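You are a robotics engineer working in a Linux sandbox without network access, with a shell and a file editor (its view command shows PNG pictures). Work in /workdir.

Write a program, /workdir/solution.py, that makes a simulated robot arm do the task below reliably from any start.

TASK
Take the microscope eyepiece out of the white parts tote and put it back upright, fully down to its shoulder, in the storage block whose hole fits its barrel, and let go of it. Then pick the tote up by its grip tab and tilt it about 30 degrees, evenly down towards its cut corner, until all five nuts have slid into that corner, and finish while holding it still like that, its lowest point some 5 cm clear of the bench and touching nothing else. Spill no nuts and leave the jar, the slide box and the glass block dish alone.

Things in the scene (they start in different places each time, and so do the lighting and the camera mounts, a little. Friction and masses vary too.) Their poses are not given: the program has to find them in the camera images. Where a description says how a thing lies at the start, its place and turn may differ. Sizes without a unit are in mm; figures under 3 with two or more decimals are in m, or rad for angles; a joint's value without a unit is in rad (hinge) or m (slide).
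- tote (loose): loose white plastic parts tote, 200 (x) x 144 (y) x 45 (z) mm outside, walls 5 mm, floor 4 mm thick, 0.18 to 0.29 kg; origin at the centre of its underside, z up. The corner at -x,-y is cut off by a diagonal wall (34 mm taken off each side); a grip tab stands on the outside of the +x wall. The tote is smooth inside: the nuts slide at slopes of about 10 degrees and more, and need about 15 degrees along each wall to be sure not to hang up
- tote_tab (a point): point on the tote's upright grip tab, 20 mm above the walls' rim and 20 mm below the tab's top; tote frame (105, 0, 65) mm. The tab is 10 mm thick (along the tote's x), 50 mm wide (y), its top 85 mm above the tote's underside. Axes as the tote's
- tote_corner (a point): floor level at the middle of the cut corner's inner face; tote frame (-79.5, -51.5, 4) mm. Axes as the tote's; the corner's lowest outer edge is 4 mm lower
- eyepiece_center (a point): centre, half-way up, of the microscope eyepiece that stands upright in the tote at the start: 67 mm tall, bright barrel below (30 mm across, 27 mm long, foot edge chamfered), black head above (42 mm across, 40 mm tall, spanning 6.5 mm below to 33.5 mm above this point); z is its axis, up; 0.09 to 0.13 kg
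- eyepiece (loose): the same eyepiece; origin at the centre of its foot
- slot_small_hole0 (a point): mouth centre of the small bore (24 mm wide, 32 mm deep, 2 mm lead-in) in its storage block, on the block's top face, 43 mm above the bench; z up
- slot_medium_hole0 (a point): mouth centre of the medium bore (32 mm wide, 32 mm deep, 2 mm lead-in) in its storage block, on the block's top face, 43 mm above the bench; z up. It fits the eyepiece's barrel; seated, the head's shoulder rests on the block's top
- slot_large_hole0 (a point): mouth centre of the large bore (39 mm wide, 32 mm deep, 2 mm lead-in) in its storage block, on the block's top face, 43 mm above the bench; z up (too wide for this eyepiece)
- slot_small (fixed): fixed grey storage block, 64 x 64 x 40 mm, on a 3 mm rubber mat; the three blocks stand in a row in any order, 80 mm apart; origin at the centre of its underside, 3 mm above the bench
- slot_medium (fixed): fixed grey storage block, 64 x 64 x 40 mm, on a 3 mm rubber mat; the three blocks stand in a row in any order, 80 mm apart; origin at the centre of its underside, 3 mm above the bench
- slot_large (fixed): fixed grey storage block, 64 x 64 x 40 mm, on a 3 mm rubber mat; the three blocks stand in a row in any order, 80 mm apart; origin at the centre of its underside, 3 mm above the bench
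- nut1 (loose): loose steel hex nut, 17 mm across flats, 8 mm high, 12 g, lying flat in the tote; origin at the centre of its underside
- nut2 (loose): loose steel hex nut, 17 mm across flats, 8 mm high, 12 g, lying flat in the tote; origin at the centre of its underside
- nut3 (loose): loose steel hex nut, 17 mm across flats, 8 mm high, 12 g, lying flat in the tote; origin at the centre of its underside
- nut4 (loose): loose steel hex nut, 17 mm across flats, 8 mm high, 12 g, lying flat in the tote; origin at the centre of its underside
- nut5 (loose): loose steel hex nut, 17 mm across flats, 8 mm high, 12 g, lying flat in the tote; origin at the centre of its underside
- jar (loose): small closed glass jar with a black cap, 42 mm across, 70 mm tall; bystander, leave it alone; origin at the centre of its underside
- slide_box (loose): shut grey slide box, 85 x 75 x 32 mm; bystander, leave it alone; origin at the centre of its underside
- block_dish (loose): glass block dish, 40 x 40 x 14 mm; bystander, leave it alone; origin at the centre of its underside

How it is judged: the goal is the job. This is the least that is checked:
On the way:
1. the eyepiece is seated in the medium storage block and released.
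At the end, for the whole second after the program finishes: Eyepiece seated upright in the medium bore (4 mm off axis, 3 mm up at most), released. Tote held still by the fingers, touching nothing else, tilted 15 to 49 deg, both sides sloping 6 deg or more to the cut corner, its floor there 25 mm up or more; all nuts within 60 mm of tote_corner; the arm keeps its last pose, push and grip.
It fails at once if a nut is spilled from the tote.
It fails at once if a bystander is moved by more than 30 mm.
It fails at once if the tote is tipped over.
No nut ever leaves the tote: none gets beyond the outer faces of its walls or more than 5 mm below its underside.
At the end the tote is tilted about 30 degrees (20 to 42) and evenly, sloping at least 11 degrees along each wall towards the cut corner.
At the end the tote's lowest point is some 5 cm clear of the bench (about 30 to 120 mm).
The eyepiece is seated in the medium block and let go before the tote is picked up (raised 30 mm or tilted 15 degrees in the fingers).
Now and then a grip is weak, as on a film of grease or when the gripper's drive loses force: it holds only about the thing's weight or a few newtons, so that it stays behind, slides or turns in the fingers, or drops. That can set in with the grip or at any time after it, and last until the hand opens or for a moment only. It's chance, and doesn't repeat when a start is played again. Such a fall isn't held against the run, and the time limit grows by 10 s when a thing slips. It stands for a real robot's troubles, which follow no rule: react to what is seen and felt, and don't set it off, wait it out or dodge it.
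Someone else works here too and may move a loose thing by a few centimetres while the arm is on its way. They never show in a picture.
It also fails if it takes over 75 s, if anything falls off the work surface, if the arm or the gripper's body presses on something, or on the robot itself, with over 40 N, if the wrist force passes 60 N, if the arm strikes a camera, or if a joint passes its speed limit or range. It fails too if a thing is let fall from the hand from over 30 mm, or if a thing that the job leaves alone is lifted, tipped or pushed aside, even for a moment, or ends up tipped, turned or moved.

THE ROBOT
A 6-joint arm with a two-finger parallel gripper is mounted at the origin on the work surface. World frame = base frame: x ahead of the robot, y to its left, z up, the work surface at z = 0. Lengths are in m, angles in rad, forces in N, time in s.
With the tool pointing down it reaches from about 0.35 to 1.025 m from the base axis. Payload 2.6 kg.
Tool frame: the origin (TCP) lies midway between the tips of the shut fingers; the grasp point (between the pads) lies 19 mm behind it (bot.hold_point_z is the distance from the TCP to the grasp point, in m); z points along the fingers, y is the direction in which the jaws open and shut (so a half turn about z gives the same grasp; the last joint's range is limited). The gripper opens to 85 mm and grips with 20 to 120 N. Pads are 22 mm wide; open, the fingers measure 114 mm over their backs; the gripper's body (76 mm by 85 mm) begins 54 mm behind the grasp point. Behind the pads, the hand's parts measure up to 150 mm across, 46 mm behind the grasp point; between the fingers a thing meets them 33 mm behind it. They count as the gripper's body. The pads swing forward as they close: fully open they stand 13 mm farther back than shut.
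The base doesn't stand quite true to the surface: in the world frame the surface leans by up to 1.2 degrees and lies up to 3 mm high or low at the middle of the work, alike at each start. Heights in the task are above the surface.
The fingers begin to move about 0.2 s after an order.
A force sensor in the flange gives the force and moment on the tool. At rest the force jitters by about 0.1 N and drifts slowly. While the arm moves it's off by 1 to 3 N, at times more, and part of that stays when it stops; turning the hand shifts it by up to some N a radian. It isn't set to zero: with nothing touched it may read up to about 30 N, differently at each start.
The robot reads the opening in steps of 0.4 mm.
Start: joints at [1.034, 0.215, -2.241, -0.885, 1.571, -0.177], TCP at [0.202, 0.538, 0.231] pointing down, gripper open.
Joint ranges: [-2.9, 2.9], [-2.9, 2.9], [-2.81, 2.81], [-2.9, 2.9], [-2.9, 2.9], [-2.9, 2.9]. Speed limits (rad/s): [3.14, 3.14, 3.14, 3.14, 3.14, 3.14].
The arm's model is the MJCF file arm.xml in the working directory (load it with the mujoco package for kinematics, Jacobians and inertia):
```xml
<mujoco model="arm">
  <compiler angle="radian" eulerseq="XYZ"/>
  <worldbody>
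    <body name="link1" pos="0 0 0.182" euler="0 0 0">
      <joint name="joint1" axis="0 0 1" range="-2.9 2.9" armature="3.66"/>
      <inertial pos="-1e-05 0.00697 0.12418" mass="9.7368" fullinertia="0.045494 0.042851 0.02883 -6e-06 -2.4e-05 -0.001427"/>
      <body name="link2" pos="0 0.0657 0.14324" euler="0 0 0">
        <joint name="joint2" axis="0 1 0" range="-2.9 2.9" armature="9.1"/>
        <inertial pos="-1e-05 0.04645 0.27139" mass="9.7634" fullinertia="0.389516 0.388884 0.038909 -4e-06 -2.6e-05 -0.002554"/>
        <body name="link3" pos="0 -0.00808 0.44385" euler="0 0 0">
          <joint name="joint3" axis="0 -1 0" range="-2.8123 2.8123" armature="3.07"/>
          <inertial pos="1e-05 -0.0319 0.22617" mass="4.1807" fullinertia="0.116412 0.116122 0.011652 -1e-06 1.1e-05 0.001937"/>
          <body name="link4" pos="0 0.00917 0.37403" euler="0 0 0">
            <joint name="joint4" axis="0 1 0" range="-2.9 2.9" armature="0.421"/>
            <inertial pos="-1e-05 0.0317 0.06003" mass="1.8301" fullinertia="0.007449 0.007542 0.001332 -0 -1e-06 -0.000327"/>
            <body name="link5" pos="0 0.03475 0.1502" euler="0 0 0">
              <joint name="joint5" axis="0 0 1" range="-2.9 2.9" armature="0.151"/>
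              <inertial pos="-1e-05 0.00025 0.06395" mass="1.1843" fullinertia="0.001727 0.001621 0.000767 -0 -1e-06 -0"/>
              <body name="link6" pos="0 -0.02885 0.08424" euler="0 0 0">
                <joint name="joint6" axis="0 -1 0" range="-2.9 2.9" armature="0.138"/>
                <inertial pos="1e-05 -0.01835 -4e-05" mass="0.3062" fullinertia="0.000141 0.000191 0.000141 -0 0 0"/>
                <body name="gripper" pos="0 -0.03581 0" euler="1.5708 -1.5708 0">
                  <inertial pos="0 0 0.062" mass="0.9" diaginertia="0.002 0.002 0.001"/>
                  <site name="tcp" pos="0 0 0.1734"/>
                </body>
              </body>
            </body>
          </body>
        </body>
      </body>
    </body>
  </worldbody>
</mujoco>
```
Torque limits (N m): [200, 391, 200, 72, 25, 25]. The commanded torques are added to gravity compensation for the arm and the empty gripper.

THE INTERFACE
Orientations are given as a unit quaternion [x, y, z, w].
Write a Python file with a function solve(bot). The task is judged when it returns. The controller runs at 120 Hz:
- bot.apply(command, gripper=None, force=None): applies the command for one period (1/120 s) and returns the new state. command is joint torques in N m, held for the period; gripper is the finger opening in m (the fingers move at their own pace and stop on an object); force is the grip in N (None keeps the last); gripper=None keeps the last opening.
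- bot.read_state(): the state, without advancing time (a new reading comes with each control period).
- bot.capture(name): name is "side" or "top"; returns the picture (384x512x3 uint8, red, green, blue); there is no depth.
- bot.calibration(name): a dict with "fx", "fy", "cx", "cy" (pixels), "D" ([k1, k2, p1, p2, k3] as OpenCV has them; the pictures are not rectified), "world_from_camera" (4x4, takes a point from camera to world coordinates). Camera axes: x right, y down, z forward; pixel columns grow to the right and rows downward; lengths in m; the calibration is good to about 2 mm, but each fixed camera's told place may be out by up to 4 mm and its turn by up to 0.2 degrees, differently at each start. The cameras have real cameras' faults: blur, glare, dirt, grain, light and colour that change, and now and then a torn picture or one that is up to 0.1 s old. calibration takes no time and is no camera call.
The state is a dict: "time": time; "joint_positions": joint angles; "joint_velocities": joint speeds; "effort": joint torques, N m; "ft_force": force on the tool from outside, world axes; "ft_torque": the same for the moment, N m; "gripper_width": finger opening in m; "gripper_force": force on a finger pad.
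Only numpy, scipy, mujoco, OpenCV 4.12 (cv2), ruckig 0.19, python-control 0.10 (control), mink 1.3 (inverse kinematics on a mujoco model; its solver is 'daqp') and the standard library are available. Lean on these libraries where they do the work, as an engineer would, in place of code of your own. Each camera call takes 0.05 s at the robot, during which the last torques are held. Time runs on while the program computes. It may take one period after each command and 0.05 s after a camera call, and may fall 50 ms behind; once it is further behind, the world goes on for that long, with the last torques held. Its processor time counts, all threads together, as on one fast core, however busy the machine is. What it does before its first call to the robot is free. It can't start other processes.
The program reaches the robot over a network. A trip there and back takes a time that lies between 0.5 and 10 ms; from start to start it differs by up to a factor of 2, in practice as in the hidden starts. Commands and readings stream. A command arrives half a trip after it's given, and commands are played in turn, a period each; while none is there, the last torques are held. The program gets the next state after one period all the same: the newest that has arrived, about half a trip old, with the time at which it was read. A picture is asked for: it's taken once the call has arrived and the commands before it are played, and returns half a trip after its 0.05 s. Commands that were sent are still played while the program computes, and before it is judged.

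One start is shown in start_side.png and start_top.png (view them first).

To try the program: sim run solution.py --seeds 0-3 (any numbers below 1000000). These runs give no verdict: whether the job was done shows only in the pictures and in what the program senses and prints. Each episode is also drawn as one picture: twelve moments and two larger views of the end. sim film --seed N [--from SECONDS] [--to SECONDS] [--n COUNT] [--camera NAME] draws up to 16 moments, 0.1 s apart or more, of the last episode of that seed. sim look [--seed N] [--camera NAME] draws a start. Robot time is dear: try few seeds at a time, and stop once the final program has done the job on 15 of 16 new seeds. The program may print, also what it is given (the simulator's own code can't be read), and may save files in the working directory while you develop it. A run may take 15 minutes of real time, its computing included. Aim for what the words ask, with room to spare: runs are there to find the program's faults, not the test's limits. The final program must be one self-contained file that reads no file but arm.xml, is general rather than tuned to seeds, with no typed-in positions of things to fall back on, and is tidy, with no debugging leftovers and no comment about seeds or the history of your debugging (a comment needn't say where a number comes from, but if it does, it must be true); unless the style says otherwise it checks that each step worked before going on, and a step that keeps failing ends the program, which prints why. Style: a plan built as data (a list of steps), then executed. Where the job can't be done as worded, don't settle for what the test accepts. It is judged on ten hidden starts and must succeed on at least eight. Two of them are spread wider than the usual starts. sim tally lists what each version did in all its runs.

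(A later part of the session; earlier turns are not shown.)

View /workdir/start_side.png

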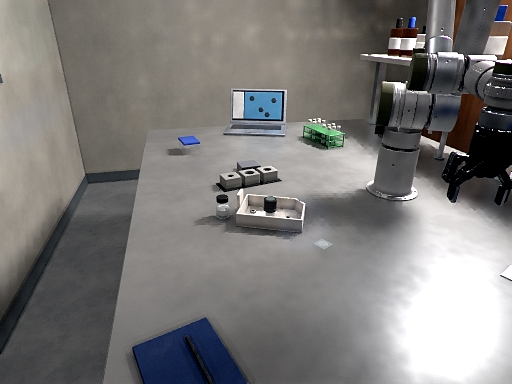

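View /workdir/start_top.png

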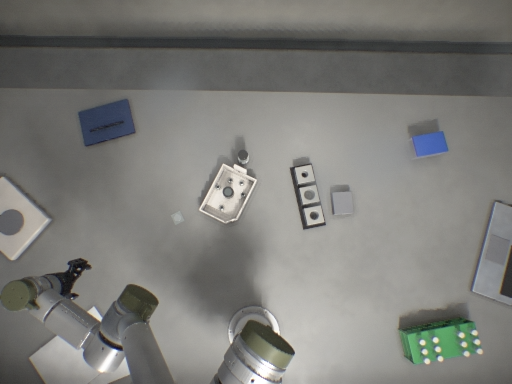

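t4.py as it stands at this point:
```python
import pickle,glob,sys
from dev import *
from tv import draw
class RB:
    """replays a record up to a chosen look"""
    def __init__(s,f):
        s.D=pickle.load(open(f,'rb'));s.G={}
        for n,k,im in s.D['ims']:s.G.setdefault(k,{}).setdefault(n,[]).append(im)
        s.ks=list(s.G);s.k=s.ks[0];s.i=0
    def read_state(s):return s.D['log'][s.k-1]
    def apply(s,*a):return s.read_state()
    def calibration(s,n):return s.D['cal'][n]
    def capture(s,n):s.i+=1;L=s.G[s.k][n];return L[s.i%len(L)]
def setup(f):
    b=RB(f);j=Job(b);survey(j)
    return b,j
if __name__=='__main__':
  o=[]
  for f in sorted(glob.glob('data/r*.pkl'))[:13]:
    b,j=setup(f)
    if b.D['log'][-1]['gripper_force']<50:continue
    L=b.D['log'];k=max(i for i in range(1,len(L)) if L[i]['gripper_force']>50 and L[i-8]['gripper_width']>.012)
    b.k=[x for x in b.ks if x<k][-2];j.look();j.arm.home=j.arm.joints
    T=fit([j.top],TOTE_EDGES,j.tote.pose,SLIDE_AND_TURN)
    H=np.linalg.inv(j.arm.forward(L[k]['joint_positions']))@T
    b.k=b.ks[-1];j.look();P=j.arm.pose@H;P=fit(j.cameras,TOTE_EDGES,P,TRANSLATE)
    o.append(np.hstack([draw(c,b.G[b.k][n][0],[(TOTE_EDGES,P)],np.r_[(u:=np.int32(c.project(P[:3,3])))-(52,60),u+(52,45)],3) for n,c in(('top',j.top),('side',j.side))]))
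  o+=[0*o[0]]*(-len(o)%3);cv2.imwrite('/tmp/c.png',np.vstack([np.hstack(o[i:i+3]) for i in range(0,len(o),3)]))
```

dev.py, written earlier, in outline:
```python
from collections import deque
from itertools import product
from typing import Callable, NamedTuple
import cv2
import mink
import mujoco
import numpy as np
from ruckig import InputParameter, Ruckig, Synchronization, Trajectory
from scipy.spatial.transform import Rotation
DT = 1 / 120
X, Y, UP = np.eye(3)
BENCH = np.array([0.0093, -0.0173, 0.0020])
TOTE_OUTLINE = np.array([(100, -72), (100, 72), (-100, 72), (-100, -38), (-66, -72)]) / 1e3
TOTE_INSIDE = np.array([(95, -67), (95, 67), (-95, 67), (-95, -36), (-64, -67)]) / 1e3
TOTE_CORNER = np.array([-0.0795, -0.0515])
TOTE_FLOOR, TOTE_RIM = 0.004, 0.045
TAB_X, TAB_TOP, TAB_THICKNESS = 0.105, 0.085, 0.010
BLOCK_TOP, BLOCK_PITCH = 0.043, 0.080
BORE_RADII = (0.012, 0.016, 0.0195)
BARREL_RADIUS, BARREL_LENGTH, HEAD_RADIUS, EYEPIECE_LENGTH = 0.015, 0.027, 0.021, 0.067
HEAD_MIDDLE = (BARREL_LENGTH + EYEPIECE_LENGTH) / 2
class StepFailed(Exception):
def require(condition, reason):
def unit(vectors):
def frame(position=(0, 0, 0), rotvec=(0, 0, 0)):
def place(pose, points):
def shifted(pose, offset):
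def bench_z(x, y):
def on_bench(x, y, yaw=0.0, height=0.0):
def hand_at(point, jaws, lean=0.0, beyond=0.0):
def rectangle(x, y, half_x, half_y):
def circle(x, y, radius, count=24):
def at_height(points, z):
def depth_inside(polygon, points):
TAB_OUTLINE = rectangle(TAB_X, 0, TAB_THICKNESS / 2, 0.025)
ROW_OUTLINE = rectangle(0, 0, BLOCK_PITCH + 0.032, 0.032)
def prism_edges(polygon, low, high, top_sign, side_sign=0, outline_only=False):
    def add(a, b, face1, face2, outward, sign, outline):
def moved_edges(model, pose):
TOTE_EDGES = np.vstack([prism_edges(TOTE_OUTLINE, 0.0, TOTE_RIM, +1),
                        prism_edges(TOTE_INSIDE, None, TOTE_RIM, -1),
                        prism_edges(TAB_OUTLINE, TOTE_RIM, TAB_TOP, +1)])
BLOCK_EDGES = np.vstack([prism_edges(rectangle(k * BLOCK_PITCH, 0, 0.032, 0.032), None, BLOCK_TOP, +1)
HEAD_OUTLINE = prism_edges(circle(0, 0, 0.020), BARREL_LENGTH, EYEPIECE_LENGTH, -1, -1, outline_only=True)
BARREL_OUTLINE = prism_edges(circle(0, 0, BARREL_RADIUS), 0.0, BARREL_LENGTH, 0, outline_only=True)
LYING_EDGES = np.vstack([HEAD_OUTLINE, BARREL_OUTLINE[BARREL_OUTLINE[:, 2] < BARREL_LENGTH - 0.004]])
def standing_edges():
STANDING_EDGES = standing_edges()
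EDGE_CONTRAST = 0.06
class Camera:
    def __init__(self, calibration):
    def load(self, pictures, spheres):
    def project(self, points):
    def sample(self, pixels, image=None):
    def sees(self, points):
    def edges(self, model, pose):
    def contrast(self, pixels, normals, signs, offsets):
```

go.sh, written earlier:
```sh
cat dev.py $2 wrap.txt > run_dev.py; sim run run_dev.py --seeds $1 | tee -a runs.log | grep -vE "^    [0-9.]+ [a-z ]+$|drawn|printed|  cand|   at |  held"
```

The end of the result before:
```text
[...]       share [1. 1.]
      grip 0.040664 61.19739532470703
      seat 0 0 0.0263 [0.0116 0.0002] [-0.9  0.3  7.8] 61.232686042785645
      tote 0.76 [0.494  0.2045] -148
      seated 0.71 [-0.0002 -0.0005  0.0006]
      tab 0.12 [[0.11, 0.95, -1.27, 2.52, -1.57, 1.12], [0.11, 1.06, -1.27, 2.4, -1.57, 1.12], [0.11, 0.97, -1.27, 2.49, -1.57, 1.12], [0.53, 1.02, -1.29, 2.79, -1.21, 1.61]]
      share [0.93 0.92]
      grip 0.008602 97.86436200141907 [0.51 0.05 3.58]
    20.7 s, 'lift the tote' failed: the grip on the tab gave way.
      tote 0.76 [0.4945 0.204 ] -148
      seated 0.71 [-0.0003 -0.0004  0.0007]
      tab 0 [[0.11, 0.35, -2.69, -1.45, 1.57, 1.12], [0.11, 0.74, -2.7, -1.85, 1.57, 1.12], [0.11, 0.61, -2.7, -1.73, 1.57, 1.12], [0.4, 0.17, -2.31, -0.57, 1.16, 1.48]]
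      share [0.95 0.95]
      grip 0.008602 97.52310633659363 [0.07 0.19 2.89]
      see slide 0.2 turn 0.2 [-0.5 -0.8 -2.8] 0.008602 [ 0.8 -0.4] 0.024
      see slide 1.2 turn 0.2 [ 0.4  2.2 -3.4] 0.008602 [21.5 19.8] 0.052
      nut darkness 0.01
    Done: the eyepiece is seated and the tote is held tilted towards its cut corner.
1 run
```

```bash
cd /workdir; cat > fold.txt <<'E'

_route=Arm.route
def _r(self,poses,posture):
    if posture is STRETCHED and self.opening in(2*HEAD_RADIUS+0.012,0.023): return None
    return _route(self,poses,posture)
Arm.route=_r
E
bash go.sh 5 fold.txt; ls -t pics | head -1
cat > drop.txt <<'E'

_send=Arm.send
def _s(self,tau):
    if not hasattr(self,'t0') and self.state['gripper_force']>40: self.t0=self.state['time']+np.random.default_rng().uniform(0.4,2.6)
    if hasattr(self,'t0') and self.t0<self.state['time']<self.t0+0.3:
        o=self.opening;self.opening=0.046;_send(self,tau);self.opening=o
    else:_send(self,tau)
Arm.send=_s
E
bash go.sh 18-23 drop.txt | cut -c1-150
```

```text
seed 5: ran (28.52 s, 1.62 s of it while the program computed)
  peaks (forces smoothed over 0.04 s; joint_speed as a share of its limit): {'wrist_N': 7.37, 'joint_speed': 0.42}
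    data/r9920722827.pkl
      tote 0.76 [0.493  0.2051] -148
      eyepiece 1.76 [0.5008 0.2216 0.0051]
      pick (0.042, 0.066, True) [[0.23, 0.47, -2.38, -1.27, 1.58, 1.23], [0.23, 0.73, -2.38, -1.52, 1.58, 1.23], [-0.4, 0.47, -2.21, -1.09, 1.57, 0.61], [-0.4, 0.65, -2.22, -1.28, 1.57, 0.61]]
      share [1. 1.]
      grip 0.040664 62.28571057319641
      seat 0 0 0.0265 [ 0.0015 -0.0005] [-1.3  0.2  8.9] 62.15345621109009
      tote 0.76 [0.4945 0.2051] -148
      seated 0.71 [-0.0003 -0.0004  0.0006]
      tab 0.12 [[0.11, 0.95, -1.26, 2.52, -1.57, 1.12], [0.11, 1.06, -1.26, 2.41, -1.57, 1.12], [0.11, 0.97, -1.27, 2.5, -1.57, 1.12], [0.53, 1.02, -1.29, 2.79, -1.21, 1.61]]
      share [0.94 0.93]
      grip 0.008602 97.50823259353638 [0.68 0.45 4.6 ]
      see slide 1.7 turn 0.2 [ 0.3  0.2 -3.1] 0.008602 [ 0.8 -0.5] 0.059
      see slide 1.4 turn 1.0 [ 0.6  2.8 -3.7] 0.008602 [21.5 19.1] 0.053
      nut darkness 0.09
    Done: the eyepiece is seated and the tote is held tilted towards its cut corner.
1 run
film_57_5.png
seed 18: ran (66.15 s, 4.51 s of it while the program computed)
  peaks (forces smoothed over 0.04 s; joint_speed as a share of its limit): {'wrist_N': 16.47, 'joint_speed': 0.42}
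    data/r9985121640.pkl
      tote 0.59 [0.5437 0.2024] 2
      eyepiece 1.86 [0.5316 0.1854 0.0045]
      pick (0.042, 0.066, True) [[0.15, 0.49, -2.34, -1.24, 1.58, 1.68], [0.15, 0.73, -2.34, -1.48, 1.58, 1.68], [-0.74, 0.42, -2.31, -1.15, 1.56, 0.7
      share [1. 1.]
      grip 0.040664 62.33241677284241
    8.1 s, 'carry the eyepiece' failed: the eyepiece slipped out of the fingers.
      tote 0.56 [0.5439 0.2021] 2
      seated 0.26 [ 0.001  -0.0008  0.0182]
    10.9 s, 'check the seating' failed: the eyepiece is not seated.
      eyepiece 1.66 [0.5765 0.0262 0.0204]
      pick (0.042, 0.06, True) [[-0.39, 0.54, -1.85, -0.19, 2.08, -2.53], [-0.39, 0.76, -1.88, -0.43, 2.08, -2.53], [-0.7, 0.6, -1.57, 0.18, 1.47, -0.
      share [0.99 0.99]
      grip 0.039882 62.49622821807861
    18.2 s, 'lift the eyepiece' failed: the grip on the eyepiece gave way.
      tote 0.56 [0.5439 0.2021] 2
      eyepiece 1.67 [0.5788 0.0251 0.0203]
      pick (0.042, 0.06, True) [[-0.4, 0.54, -1.87, -0.21, 2.1, -2.51], [-0.4, 0.75, -1.9, -0.46, 2.1, -2.51], [-0.7, 0.6, -1.57, 0.18, 1.47, -0.1], [
      share [0.99 0.99]
      grip 0.040273 62.183486223220825
      seat 0 0 0.0013 [ 0.0014 -0.0002] [ 0.  -0.6  8.9] 62.30169653892517
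      seat 0 4 0.0011 [0.0008 0.004 ] [-0.3  1.7 12.9] 62.48361825942993
      seat 0 -4 0.0013 [ 0.001  -0.0034] [-0.7 -0.4 17. ] 62.920321226119995
      seat 4 0 0.0008 [-0.002  -0.0011] [ 1.9  0.9 11. ] 62.452125549316406
      seat -4 0 0.0274 [0.0225 0.0023] [-1.5 -0.7  7.9] 61.80931806564331
      tote 0.57 [0.5426 0.2003] 2
      seated 0.9 [ 0.0015 -0.0009  0.0004]
      tab 0 [[0.15, 0.61, -2.01, -1.03, 1.58, -1.45], [0.15, 0.78, -2.01, -1.2, 1.58, -1.45], [0.15, 0.72, -2.02, -1.15, 1.58, -1.45], [-0.02, 0.65, -
      share [0.92 0.86]
      grip 0.008602 98.07925701141357 [-0.16  0.31  3.47]
    50.4 s, 'lift the tote' failed: the grip on the tab gave way.
      tote 0.6 [0.5406 0.2009] 2
      seated 0.9 [ 0.0015 -0.001   0.0004]
      tab 0 [[0.15, 0.61, -2.02, -1.03, 1.58, -1.45], [0.15, 0.78, -2.02, -1.21, 1.58, -1.45], [0.15, 0.72, -2.02, -1.15, 1.58, -1.45], [-0.02, 0.65, 
      share [0.85 0.86]
      grip 0.008602 98.13421726226807 [-0.97 -0.7   3.57]
      see slide 2.9 turn 0.1 [-0.1 -0.3 -3.6] 0.008602 [-1.   0.2] 0.024
      see slide 4.1 turn 1.0 [ 0.9  0.9 -3.9] 0.008602 [19.7 20. ] 0.056
      nut darkness 0.0
    Done: the eyepiece is seated and the tote is held tilted towards its cut corner.
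seed 19: ran (63.54 s, 5.09 s of it while the program computed)
  peaks (forces smoothed over 0.04 s; joint_speed as a share of its limit): {'wrist_N': 8.93, 'joint_speed': 0.42}
    data/r9985124672.pkl
      tote 0.88 [0.5352 0.0673] -3
      eyepiece 1.77 [0.5676 0.0797 0.0036]
      pick (0.042, 0.066, True) [[-0.04, 0.5, -2.31, -1.22, 1.57, 1.59], [-0.04, 0.74, -2.31, -1.46, 1.57, 1.59], [-0.7, 0.27, -2.65, -1.33, 1.56, 0.9
      share [0.99 1.  ]
      grip 0.040664 62.14156150817871
    6.4 s, 'lift the eyepiece' failed: the grip on the eyepiece gave way.
      tote 0.85 [0.5369 0.0669] -3
      eyepiece 1.41 [0.5494 0.0643 0.0249]
      pick (0.042, 0.054000000000000006, False) [[-0.11, 0.49, -2.3, -1.2, 1.57, -2.53], [-0.11, 0.82, -2.29, -1.51, 1.57, -2.53], [-0.07, 0.39, -2.38
      share [0.91 0.97]
      grip 0.039882 62.03312158584595
    24.5 s, 'seat the eyepiece' failed: the eyepiece is now clear of the walls, but still to be stood up.
      tote 0.84 [0.5369 0.0669] -3
      seated 0.31 [-0.     -0.0054  0.0002]
    27.1 s, 'check the seating' failed: the eyepiece is not seated.
      eyepiece 1.72 [0.5787 0.0637 0.0244]
      pick (0.042, 0.054000000000000006, False) [[-0.06, 0.46, -2.38, -1.25, 1.57, 0.1], [-0.06, 0.81, -2.37, -1.59, 1.57, 0.1], [-0.07, 0.39, -2.38, 
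      share [0.94 0.97]
      grip 0.040273 60.01360774040222
    37.0 s, 'seat the eyepiece' failed: the eyepiece is now clear of the walls, but still to be stood up.
      tote 0.84 [0.5369 0.0669] -3
      seated 0.31 [ 0.     -0.0053  0.0002]
    39.6 s, 'check the seating' failed: the eyepiece is not seated.
      eyepiece 1.77 [0.5789 0.0677 0.0244]
      pick (0.042, 0.054000000000000006, False) [[-0.06, 0.46, -2.38, -1.25, 1.57, 0.01], [-0.06, 0.81, -2.37, -1.59, 1.57, 0.01], [-0.07, 0.39, -2.38
      share [0.94 0.92]
      grip 0.040273 60.03995060920715
    49.3 s, 'seat the eyepiece' failed: the eyepiece is now clear of the walls, but still to be stood up.
      tote 0.84 [0.5369 0.0669] -3
      seated 0.31 [ 0.0001 -0.0054  0.    ]
    51.9 s, 'check the seating' failed: the eyepiece is not seated.
      eyepiece 1.73 [0.5783 0.0677 0.0244]
      pick (0.042, 0.054000000000000006, False) [[-0.06, 0.46, -2.38, -1.25, 1.57, 0.01], [-0.06, 0.81, -2.37, -1.6, 1.57, 0.01], [-0.07, 0.39, -2.38,
      share [0.86 0.89]
      grip 0.040273 60.08804976940155
    61.5 s, 'seat the eyepiece' failed: the eyepiece is now clear of the walls, but still to be stood up.
    Giving up: 'seat the eyepiece' has failed 4 times.
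seed 20: stopped at 75.00 s: out of time (75.0 s, 4.14 s of it while the program computed)
  peaks (forces smoothed over 0.04 s; joint_speed as a share of its limit): {'wrist_N': 11.3, 'joint_speed': 0.42}
    data/r9985124834.pkl
      tote 0.84 [0.4857 0.1954] -38
      eyepiece 1.88 [0.4671 0.2091 0.0056]
      pick (0.042, 0.066, True) [[0.22, 0.44, -2.48, -1.33, 1.58, -0.68], [0.22, 0.73, -2.48, -1.62, 1.58, -0.68], [-0.74, 0.34, -2.5, -1.25, 1.56, -1
      share [1. 1.]
      grip 0.040664 62.441500425338745
    4.9 s, 'lift the eyepiece' failed: the grip on the eyepiece gave way.
      tote 0.78 [0.4872 0.1953] -38
      eyepiece 1.93 [0.4694 0.2081 0.0056]
      pick (0.042, 0.066, True) [[0.22, 0.44, -2.47, -1.33, 1.58, -0.68], [0.22, 0.73, -2.47, -1.62, 1.58, -0.68], [-0.74, 0.34, -2.5, -1.25, 1.56, -1
      share [1. 1.]
      grip 0.040664 62.397708892822266
      seat 0 0 -0.0002 [0.0002 0.001 ] [-1.3  0.8  8. ] 62.60102033615112
      seat 0 4 0.0007 [-0.     0.004] [-2.2  2.1 12.9] 61.135321855545044
      seat 0 -4 0.0275 [ 0.0006 -0.0033] [-1.4  0.3  8.3] 61.28263592720032
      tote 0.82 [0.4844 0.197 ] -38
      seated 0.87 [-0.0005 -0.0004  0.0011]
      tab 0 [[0.05, 0.49, -2.29, -1.19, 1.57, -0.85], [0.05, 0.71, -2.29, -1.41, 1.57, -0.85], [0.05, 0.64, -2.29, -1.34, 1.57, -0.85], [0.03, 0.79, -
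      share [0.92 0.88]
      grip 0.008602 98.15744876861572 [-1.26 -0.15  4.15]
    29.9 s, 'lift the tote' failed: the grip on the tab gave way.
      tote 0.78 [0.484  0.1974] -38
      seated 0.88 [-0.0004 -0.0005  0.0011]
      tab 0 [[0.05, 0.49, -2.29, -1.19, 1.57, -0.85], [0.05, 0.71, -2.29, -1.41, 1.57, -0.85], [0.05, 0.64, -2.29, -1.34, 1.57, -0.85], [0.03, 0.79, -
      share [0.93 0.89]
      grip 0.008602 97.964608669281 [-0.18  0.36  2.1 ]
      see slide 1.4 turn 0.1 [-0.2 -0.  -3.8] 0.008602 [-0.8 -0.7] 0.023
      see slide 13.7 turn 10.9 [-1.6 -0.5 -3.7] 0.008602 [19.9 30.3] 0.036
    43.7 s, 'check the tilt' failed: the tote has slipped in the fingers.
      tote 0.78 [0.484  0.1978] -38
      seated 0.88 [-0.0003 -0.0004  0.0011]
      tab 0 [[0.06, 0.49, -2.29, -1.19, 1.57, -0.85], [0.06, 0.71, -2.29, -1.41, 1.57, -0.85], [0.06, 0.64, -2.29, -1.34, 1.57, -0.85], [0.03, 0.79, -
      share [0.92 0.88]
      grip 0.008602 97.9206132888794 [ 0.47 -0.06  2.08]
      see slide 1.4 turn 0.0 [ 0.4 -0.1 -3. ] 0.008602 [-0.8 -0.6] 0.023
      see slide 12.8 turn 10.8 [-1.3  0.  -2.9] 0.008602 [19.9 30.2] 0.037
    60.0 s, 'check the tilt' failed: the tote has slipped in the fingers.
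      tote 0.79 [0.4839 0.198 ] -38
      seated 0.88 [-0.0005 -0.0004  0.0012]
      tab 0 [[0.06, 0.49, -2.28, -1.19, 1.57, -0.85], [0.06, 0.71, -2.29, -1.41, 1.57, -0.85], [0.06, 0.64, -2.29, -1.34, 1.57, -0.85], [0.03, 0.79, -
      share [0.92 0.87]
      grip 0.008602 98.05638670921326 [-0.75 -0.48  3.12]
      see slide 1.4 turn 0.0 [-0.7 -0.  -3.8] 0.008602 [-0.8 -0.5] 0.023
seed 21: ran (36.69 s, 2.29 s of it while the program computed)
  peaks (forces smoothed over 0.04 s; joint_speed as a share of its limit): {'wrist_N': 16.68, 'joint_speed': 0.42}
    data/r9985146842.pkl
      tote 0.77 [0.583  0.1248] -77
      eyepiece 1.73 [0.5918 0.1174 0.0033]
      pick (0.042, 0.066, True) [[0.03, 0.53, -2.23, -1.17, 1.57, -0.21], [0.03, 0.75, -2.22, -1.39, 1.57, -0.21], [-0.52, 0.59, -1.95, -0.96, 1.56, -
      share [1. 1.]
      grip 0.040664 62.01732873916626
    5.4 s, 'lift the eyepiece' failed: the grip on the eyepiece gave way.
      tote 0.77 [0.5807 0.1253] -77
      eyepiece 1.73 [0.5874 0.1207 0.0034]
      pick (0.042, 0.066, True) [[0.03, 0.53, -2.24, -1.18, 1.57, -0.2], [0.03, 0.75, -2.23, -1.4, 1.57, -0.2], [-0.52, 0.59, -1.95, -0.96, 1.56, -0.7
      share [1. 1.]
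      grip 0.040664 62.019349336624146
      seat 0 0 -0.0005 [0.0009 0.0003] [-0.5  0.2  7.8] 61.99614644050598
      seat 0 4 0.0263 [0.0003 0.0047] [-0.9 -2.6  8.1] 62.06403136253357
      tote 0.75 [0.5818 0.1207] -77
      seated 0.88 [-0.0009  0.0006  0.0001]
      tab 0 [[-0.14, 0.52, -2.22, -1.15, 1.57, -0.37], [-0.14, 0.72, -2.22, -1.35, 1.57, -0.37], [-0.14, 0.66, -2.22, -1.29, 1.57, -0.37], [-0.0, 0.71
      share [0.92 0.95]
      grip 0.008602 97.83119916915894 [-1.15 -0.19  3.32]
      see slide 0.5 turn 0.2 [-0.3  0.8 -2.6] 0.008602 [-0.3 -1.1] 0.025
      see slide 2.2 turn 0.2 [ 0.5  0.4 -1.5] 0.008602 [20.4 20. ] 0.052
      nut darkness 0.11
    Done: the eyepiece is seated and the tote is held tilted towards its cut corner.
seed 22: ran (17.48 s, 3.96 s of it while the program computed)
  peaks (forces smoothed over 0.04 s; joint_speed as a share of its limit): {'wrist_N': 6.62, 'joint_speed': 0.42}
    data/r78053354.pkl
      tote 0.77 [0.5417 0.0902] 82
      eyepiece 1.89 [0.5487 0.0651 0.0039]
      pick (0.042, 0.066, True) [[-0.07, 0.48, -2.37, -1.26, 1.57, 0.07], [-0.07, 0.73, -2.36, -1.51, 1.57, 0.07], [-0.57, 0.26, -2.66, -1.34, 1.56, -
      share [1. 1.]
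      grip 0.040664 62.3886501789093
    6.9 s, 'carry the eyepiece' failed: the eyepiece slipped out of the fingers.
      tote 0.74 [0.5418 0.0901] 82
      seated 0.23 [ 0.0012 -0.0044  0.0011]
    9.6 s, 'check the seating' failed: the eyepiece is not seated.
      eyepiece 1.68 [0.3074 0.0311 0.025 ]
    10.3 s, 'reach over the eyepiece' failed: the fingers cannot get at the eyepiece.
      tote 0.73 [0.5417 0.0901] 82
      eyepiece 1.69 [0.3029 0.0332 0.0251]
    11.2 s, 'reach over the eyepiece' failed: the fingers cannot get at the eyepiece.
      tote 0.73 [0.5418 0.0901] 82
      eyepiece 1.7 [0.3032 0.033  0.0251]
    13.0 s, 'reach over the eyepiece' failed: the fingers cannot get at the eyepiece.
      tote 0.73 [0.5418 0.0901] 82
      eyepiece 1.69 [0.3033 0.0331 0.0251]
    14.7 s, 'reach over the eyepiece' failed: the fingers cannot get at the eyepiece.
    Giving up: 'reach over the eyepiece' has failed 4 times.
seed 23: ran (35.33 s, 1.97 s of it while the program computed)
  peaks (forces smoothed over 0.04 s; joint_speed as a share of its limit): {'wrist_N': 11.09, 'joint_speed': 0.42}
    data/r101233631.pkl
      tote 0.77 [0.5249 0.1775] -92
      eyepiece 1.99 [0.52   0.1565 0.0046]
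      pick (0.042, 0.066, True) [[0.1, 0.47, -2.39, -1.27, 1.57, 0.14], [0.1, 0.73, -2.39, -1.53, 1.57, 0.14], [-0.45, 0.3, -2.59, -1.3, 1.57, -0.41],
      share [1. 1.]
      grip 0.040664 62.301989793777466
    7.1 s, 'carry the eyepiece' failed: the eyepiece slipped out of the fingers.
      tote 0.77 [0.5249 0.1775] -92
      seated 0.25 [ 0.002 -0.004  0.001]
    9.7 s, 'check the seating' failed: the eyepiece is not seated.
      eyepiece 1.99 [0.5198 0.1587 0.0046]
      pick (0.042, 0.066, True) [[0.11, 0.47, -2.39, -1.27, 1.57, 0.14], [0.11, 0.73, -2.39, -1.53, 1.57, 0.14], [-0.45, 0.3, -2.59, -1.3, 1.57, -0.41
      share [1. 1.]
      grip 0.040664 62.27448105812073
      seat 0 0 0.0265 [ 0.0008 -0.0018] [-2.1  2.1  9.5] 62.534297704696655
      tote 0.72 [0.5249 0.1793] -92
      seated 0.9 [-0.0004 -0.0008  0.0011]
      tab 0 [[-0.05, 0.43, -2.44, -1.28, 1.57, -0.01], [-0.05, 0.69, -2.44, -1.54, 1.57, -0.01], [-0.05, 0.61, -2.44, -1.46, 1.57, -0.01], [0.2, 0.56,
      share [0.98 0.98]
      grip 0.008602 98.21496605873108 [-1.09  0.1   5.92]
      see slide 2.1 turn 0.1 [ 0.3  0.1 -2.4] 0.008602 [-0. -1.] 0.024
      see slide 3.7 turn 0.3 [-0.3  0.   0.2] 0.008602 [20.7 19.4] 0.053
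      nut darkness 0.05
    Done: the eyepiece is seated and the tote is held tilted towards its cut corner.
6 run
```

```bash
cd /workdir; grep -A90 "seed 20: stopped" runs.log | grep held; ls data/r9985124834.pkl; sim film --seed 20 --from 41 --to 48 --n 8; bash go.sh 20 | cut -c1-120; grep held runs.log | tail -2
```

View /workdir/pics/film_57_5.png

```text
      held 0.63 0.63
      held 0.47 0.55
      held 0.63 0.63
      held 0.43 0.53
picture: /workdir/pics/part_0_20.png
seed 20: ran (60.17 s, 2.6 s of it while the program computed)
  peaks (forces smoothed over 0.04 s; joint_speed as a share of its limit): {'wrist_N': 11.11, 'joint_speed': 0.42}
    data/r181088294.pkl
      tote 0.84 [0.4857 0.1954] -38
      eyepiece 1.88 [0.4671 0.2091 0.0056]
      pick (0.042, 0.066, True) [[0.22, 0.44, -2.48, -1.33, 1.58, -0.68], [0.22, 0.73, -2.48, -1.62, 1.58, -0.68], [-0.7
      share [1. 1.]
      grip 0.040664 62.50638484954834
      seat 0 0 -0.0002 [0.0002 0.0009] [-0.9  0.8  8.1] 62.621448040008545
      seat 0 4 -0.0004 [-0.     0.004] [-2.2  2.1 11.2] 62.61125922203064
      seat 0 -4 0.0264 [ 0.0006 -0.0034] [-0.7  1.   8.8] 62.45057702064514
      tote 0.78 [0.4844 0.1973] -39
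      seated 0.88 [0.     0.0005 0.0014]
      tab 0 [[0.05, 0.49, -2.29, -1.19, 1.57, -0.85], [0.05, 0.71, -2.29, -1.41, 1.57, -0.85], [0.05, 0.64, -2.29, -1.34
      share [0.92 0.88]
      grip 0.008602 98.15834999084473 [-1.14  0.13  4.54]
      see slide 1.4 turn 0.1 [-0.2  0.3 -3. ] 0.008602 [-0.8 -0.7] 0.023
      see slide 13.5 turn 11.0 [-1.2  0.3 -3.2] 0.008602 [19.9 30.4] 0.036
    26.6 s, 'check the tilt' failed: the tote has slipped in the fingers.
      tote 0.75 [0.4847 0.198 ] -38
      seated 0.88 [0.0001 0.0006 0.0013]
      tab 0 [[0.05, 0.49, -2.28, -1.19, 1.57, -0.85], [0.05, 0.71, -2.29, -1.41, 1.57, -0.85], [0.05, 0.64, -2.29, -1.34
      share [0.93 0.9 ]
      grip 0.008602 97.9390025138855 [-0.46 -0.04  1.51]
      see slide 1.3 turn 0.1 [-0.5  0.3 -3.9] 0.008602 [-0.8 -0.6] 0.023
      see slide 12.9 turn 10.9 [-1.8 -0.2 -3.2] 0.008602 [19.9 30.3] 0.037
    42.7 s, 'check the tilt' failed: the tote has slipped in the fingers.
      tote 0.78 [0.4846 0.1983] -38
      seated 0.89 [-0.0001  0.0003  0.0012]
      tab 0 [[0.06, 0.49, -2.28, -1.19, 1.57, -0.85], [0.06, 0.71, -2.29, -1.41, 1.57, -0.85], [0.06, 0.64, -2.29, -1.34
      share [0.92 0.87]
      grip 0.008602 97.98928499221802 [-0.14 -0.21  2.33]
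      see slide 1.4 turn 0.0 [-0.2  0.3 -4.1] 0.008602 [-0.8 -0.5] 0.023
      see slide 3.3 turn 0.2 [-1.6  0.1 -3.6] 0.008602 [19.9 20.1] 0.053
      nut darkness 0.08
    Done: the eyepiece is seated and the tote is held tilted towards its cut corner.
1 run
      held 0.45 0.45
    Done: the eyepiece is seated and the tote is held tilted towards its cut corner.
ls: cannot access 'data/r9985124834.pkl': No such file or directory
```

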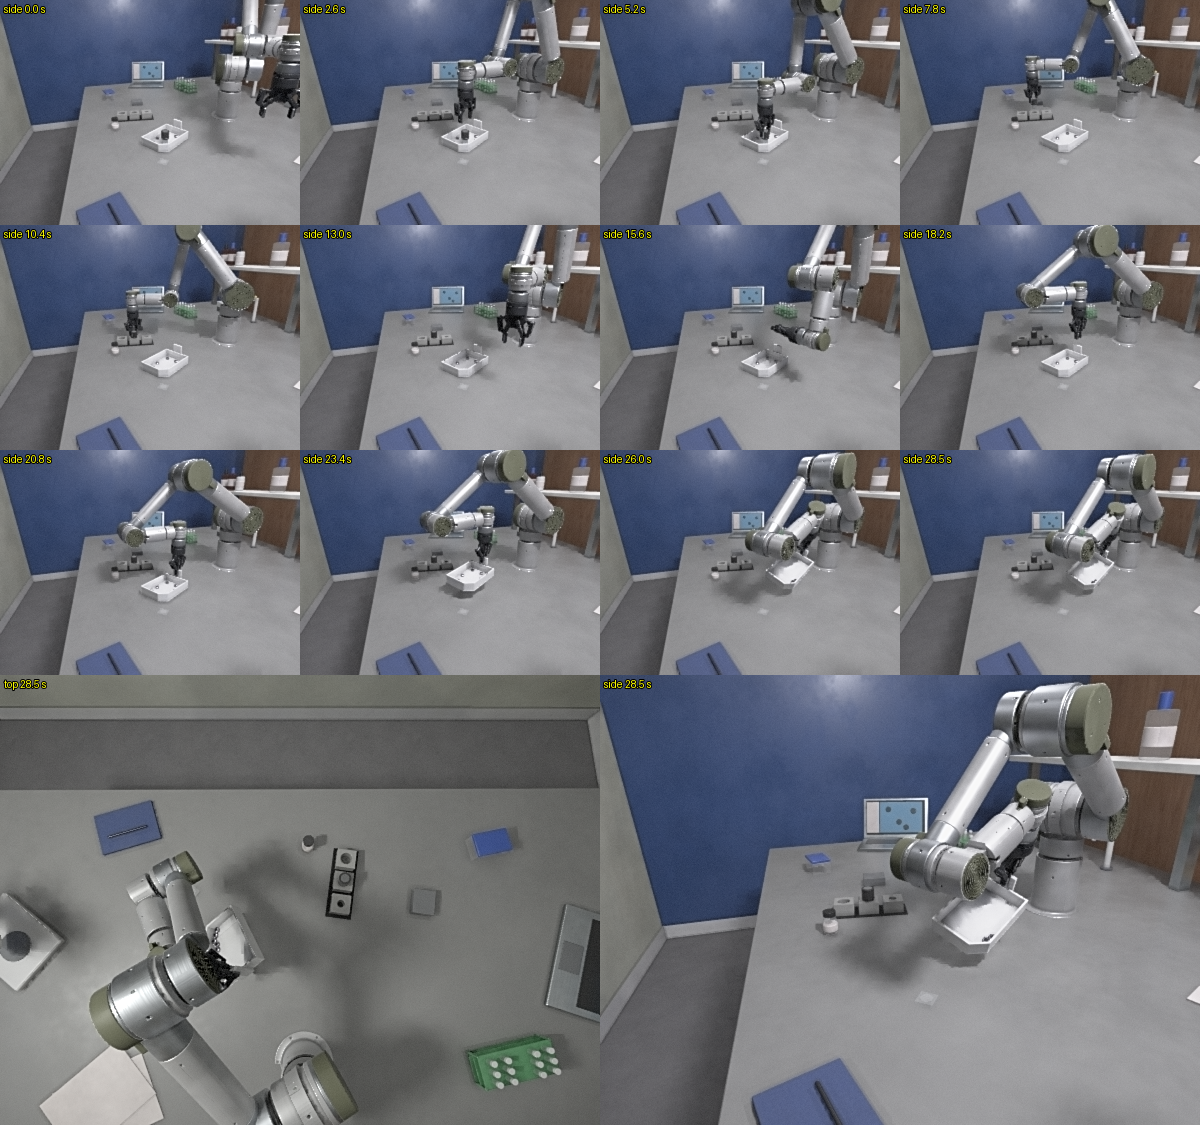

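```bash
cd /workdir; cat > t10.py <<'E'
from t4 import *
import io,contextlib,os
cv2.setNumThreads(1)
def cases(files):
  for f in files:
    with contextlib.redirect_stdout(io.StringIO()):b,j=setup(f)
    L=b.D['log']
    for kk in b.ks:
        if not(L[kk-1]['gripper_force']>80 and 'top' in b.G[kk]):continue
        k=max(i for i in range(9,kk) if L[i]['gripper_force']>50 and L[i-8]['gripper_width']>.012)
        if min(l['gripper_force'] for l in L[k:kk])<50:continue
        b.k=[x for x in b.ks if x<k][-2];j.look()
        T=fit([j.top],TOTE_EDGES,j.tote.pose,freedoms(0,1,5))
        G=j.arm.forward(L[k]['joint_positions']);e=T[:3,0]*(T[:3,0]@(G[:3,3]-place(T,(.105,0,.05))));T=shifted(T,e)
        for c in j.cameras:c.pose[:3,3]+=e
        j.tote.pose=T
        b.k=kk;j.look();yield f,b,j,j.arm.pose@np.linalg.inv(G)@T
if __name__=='__main__':
  o=[]
  for f,b,j,E in list(x for x in cases(['data/r181088294.pkl']) if (o.append(np.hstack([draw(c,x[1].G[x[1].k][n][0],[(TOTE_EDGES,P)],np.r_[(u:=np.int32(c.project(x[3][:3,3])))-(60,60),u+(60,40)],4) for P in(x[3],locate_held_tote(x[2].cameras,x[3])) for n,c in(('top',x[2].top),('side',x[2].side))])) or 1)):pass
  cv2.imwrite('/tmp/c.png',np.vstack(o[1::2]))
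E
python t10.py
```

View /tmp/c.png

```text
  held 0.5 0.55
  held 0.64 0.65
  held 0.46 0.54
  held 0.61 0.62
  held 0.46 0.56
```

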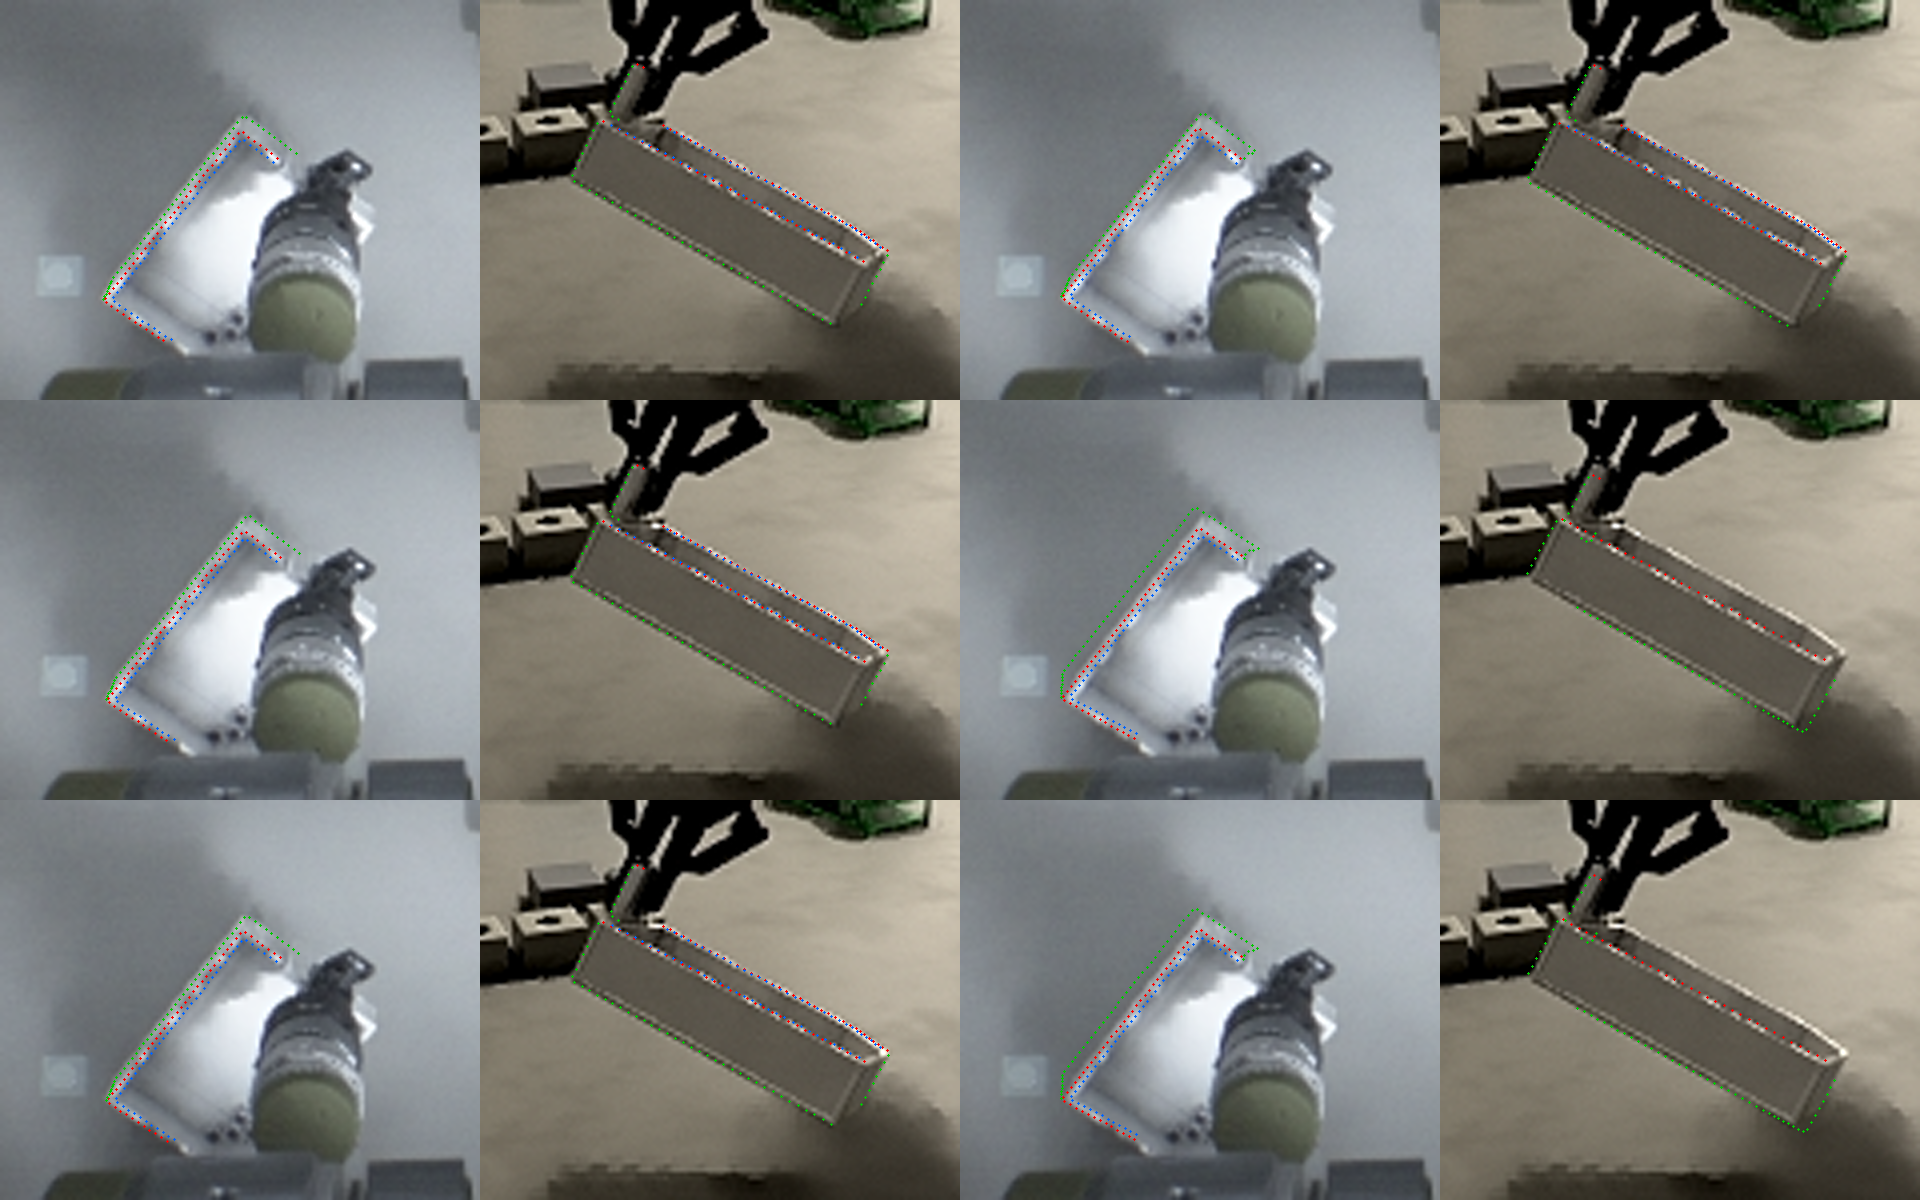

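```bash
cd /workdir; cat > t11.py <<'E'
from t10 import *
import dev,copy
from multiprocessing import Pool
h=frame((TAB_X,0,.065));hi=np.linalg.inv(h)
def uns(m):m=m.copy();m[:,15]=0;return m
out=np.vstack([prism_edges(TOTE_OUTLINE,0.,TOTE_RIM,1),prism_edges(TAB_OUTLINE,TOTE_RIM,TAB_TOP,1)])
M={'signed':TOTE_EDGES,'uns':uns(TOTE_EDGES),'outer':out,'outer_uns':uns(out)}
def tot(c,m,p):return np.nansum(np.concatenate([x.votes(m,p) for x in c]))
def loc(c,m,E):
    m=moved_edges(m,hi);s,p=best_fit(c,m,[E@h],freedoms(0,1,2,3))
    sl=[E@h@frame((0,y,-z),t*X) for y,z,t in product((-.012,0,.012),np.arange(0,.036,.005),np.radians(range(-24,25,4)))]
    sl=sorted(sl,key=lambda x:-support(c,m[::4],x))[:4];s2,p2=best_fit(c,m,sl,freedoms(0,1,2,3))
    return s2-s,(tot(c,m,p2)-tot(c,m,p))/max(tot(c,m,p2),1),p@hi,p2@hi
def er(A,B):return 1e3*np.linalg.norm(place(A,(TAB_X,0,TAB_TOP))-place(B,(TAB_X,0,TAB_TOP)))>14 or Rotation.from_matrix(A[:3,:3].T@B[:3,:3]).magnitude()>np.radians(5)
def run(f):
    R=[]
    try:
      for f,b,j,E in cases([f]):
        r={}
        for k,m in M.items():
            d,ds,p,p2=loc(j.cameras,m,E);W=E@h@np.linalg.inv(frame((0,0,-.012),np.radians(-12 if len(R)%2 else 12)*X))@hi
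            d2,ds2,_,q2=loc(j.cameras,m,W);r[k]=(d*er(p2,E),ds*er(p2,E),er(p,E),d2*er(q2,W),ds2*er(q2,W))
        R.append(r)
    except Exception as e:print(f,e)
    return R
if __name__=='__main__':
    with Pool(4) as P:R=sum(P.map(run,sorted(glob.glob('data/r*.pkl'))),[])
    print(len(R))
    for k in M:
        a=np.array([r[k] for r in R],float);print(k,'nominal drift',a[:,2].sum());print('  mean: false',np.sort(a[:,0])[-5:].round(2),'true',np.sort(a[:,3])[[0,1,2,4,8,16]].round(2));print('  sum: false',np.sort(a[:,1])[-5:].round(2),'true',np.sort(a[:,4])[[0,1,2,4,8,16]].round(2))
E
OMP_NUM_THREADS=1 OPENBLAS_NUM_THREADS=1 python t11.py
```

```text
53
signed nominal drift 0.0
  mean: false [0.04 0.05 0.05 0.09 0.1 ] true [0.01 0.02 0.04 0.08 0.15 0.21]
  sum: false [ 0.  0. -0.  0.  0.] true [0.02 0.03 0.1  0.2  0.31 0.39]
uns nominal drift 0.0
  mean: false [0.  0.  0.  0.  0.1] true [0.01 0.02 0.03 0.04 0.08 0.12]
  sum: false [-0.   0.   0.   0.   0.5] true [0.02 0.04 0.04 0.06 0.13 0.18]
outer nominal drift 0.0
  mean: false [0. 0. 0. 0. 0.] true [0.   0.   0.01 0.01 0.02 0.17]
  sum: false [-0.  0.  0.  0.  0.] true [0.   0.01 0.01 0.01 0.05 0.26]
outer_uns nominal drift 0.0
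  mean: false [0. 0. 0. 0. 0.] true [-0.    0.01  0.02  0.05  0.09  0.16]
  sum: false [0. 0. 0. 0. 0.] true [0.   0.01 0.04 0.07 0.16 0.22]
```

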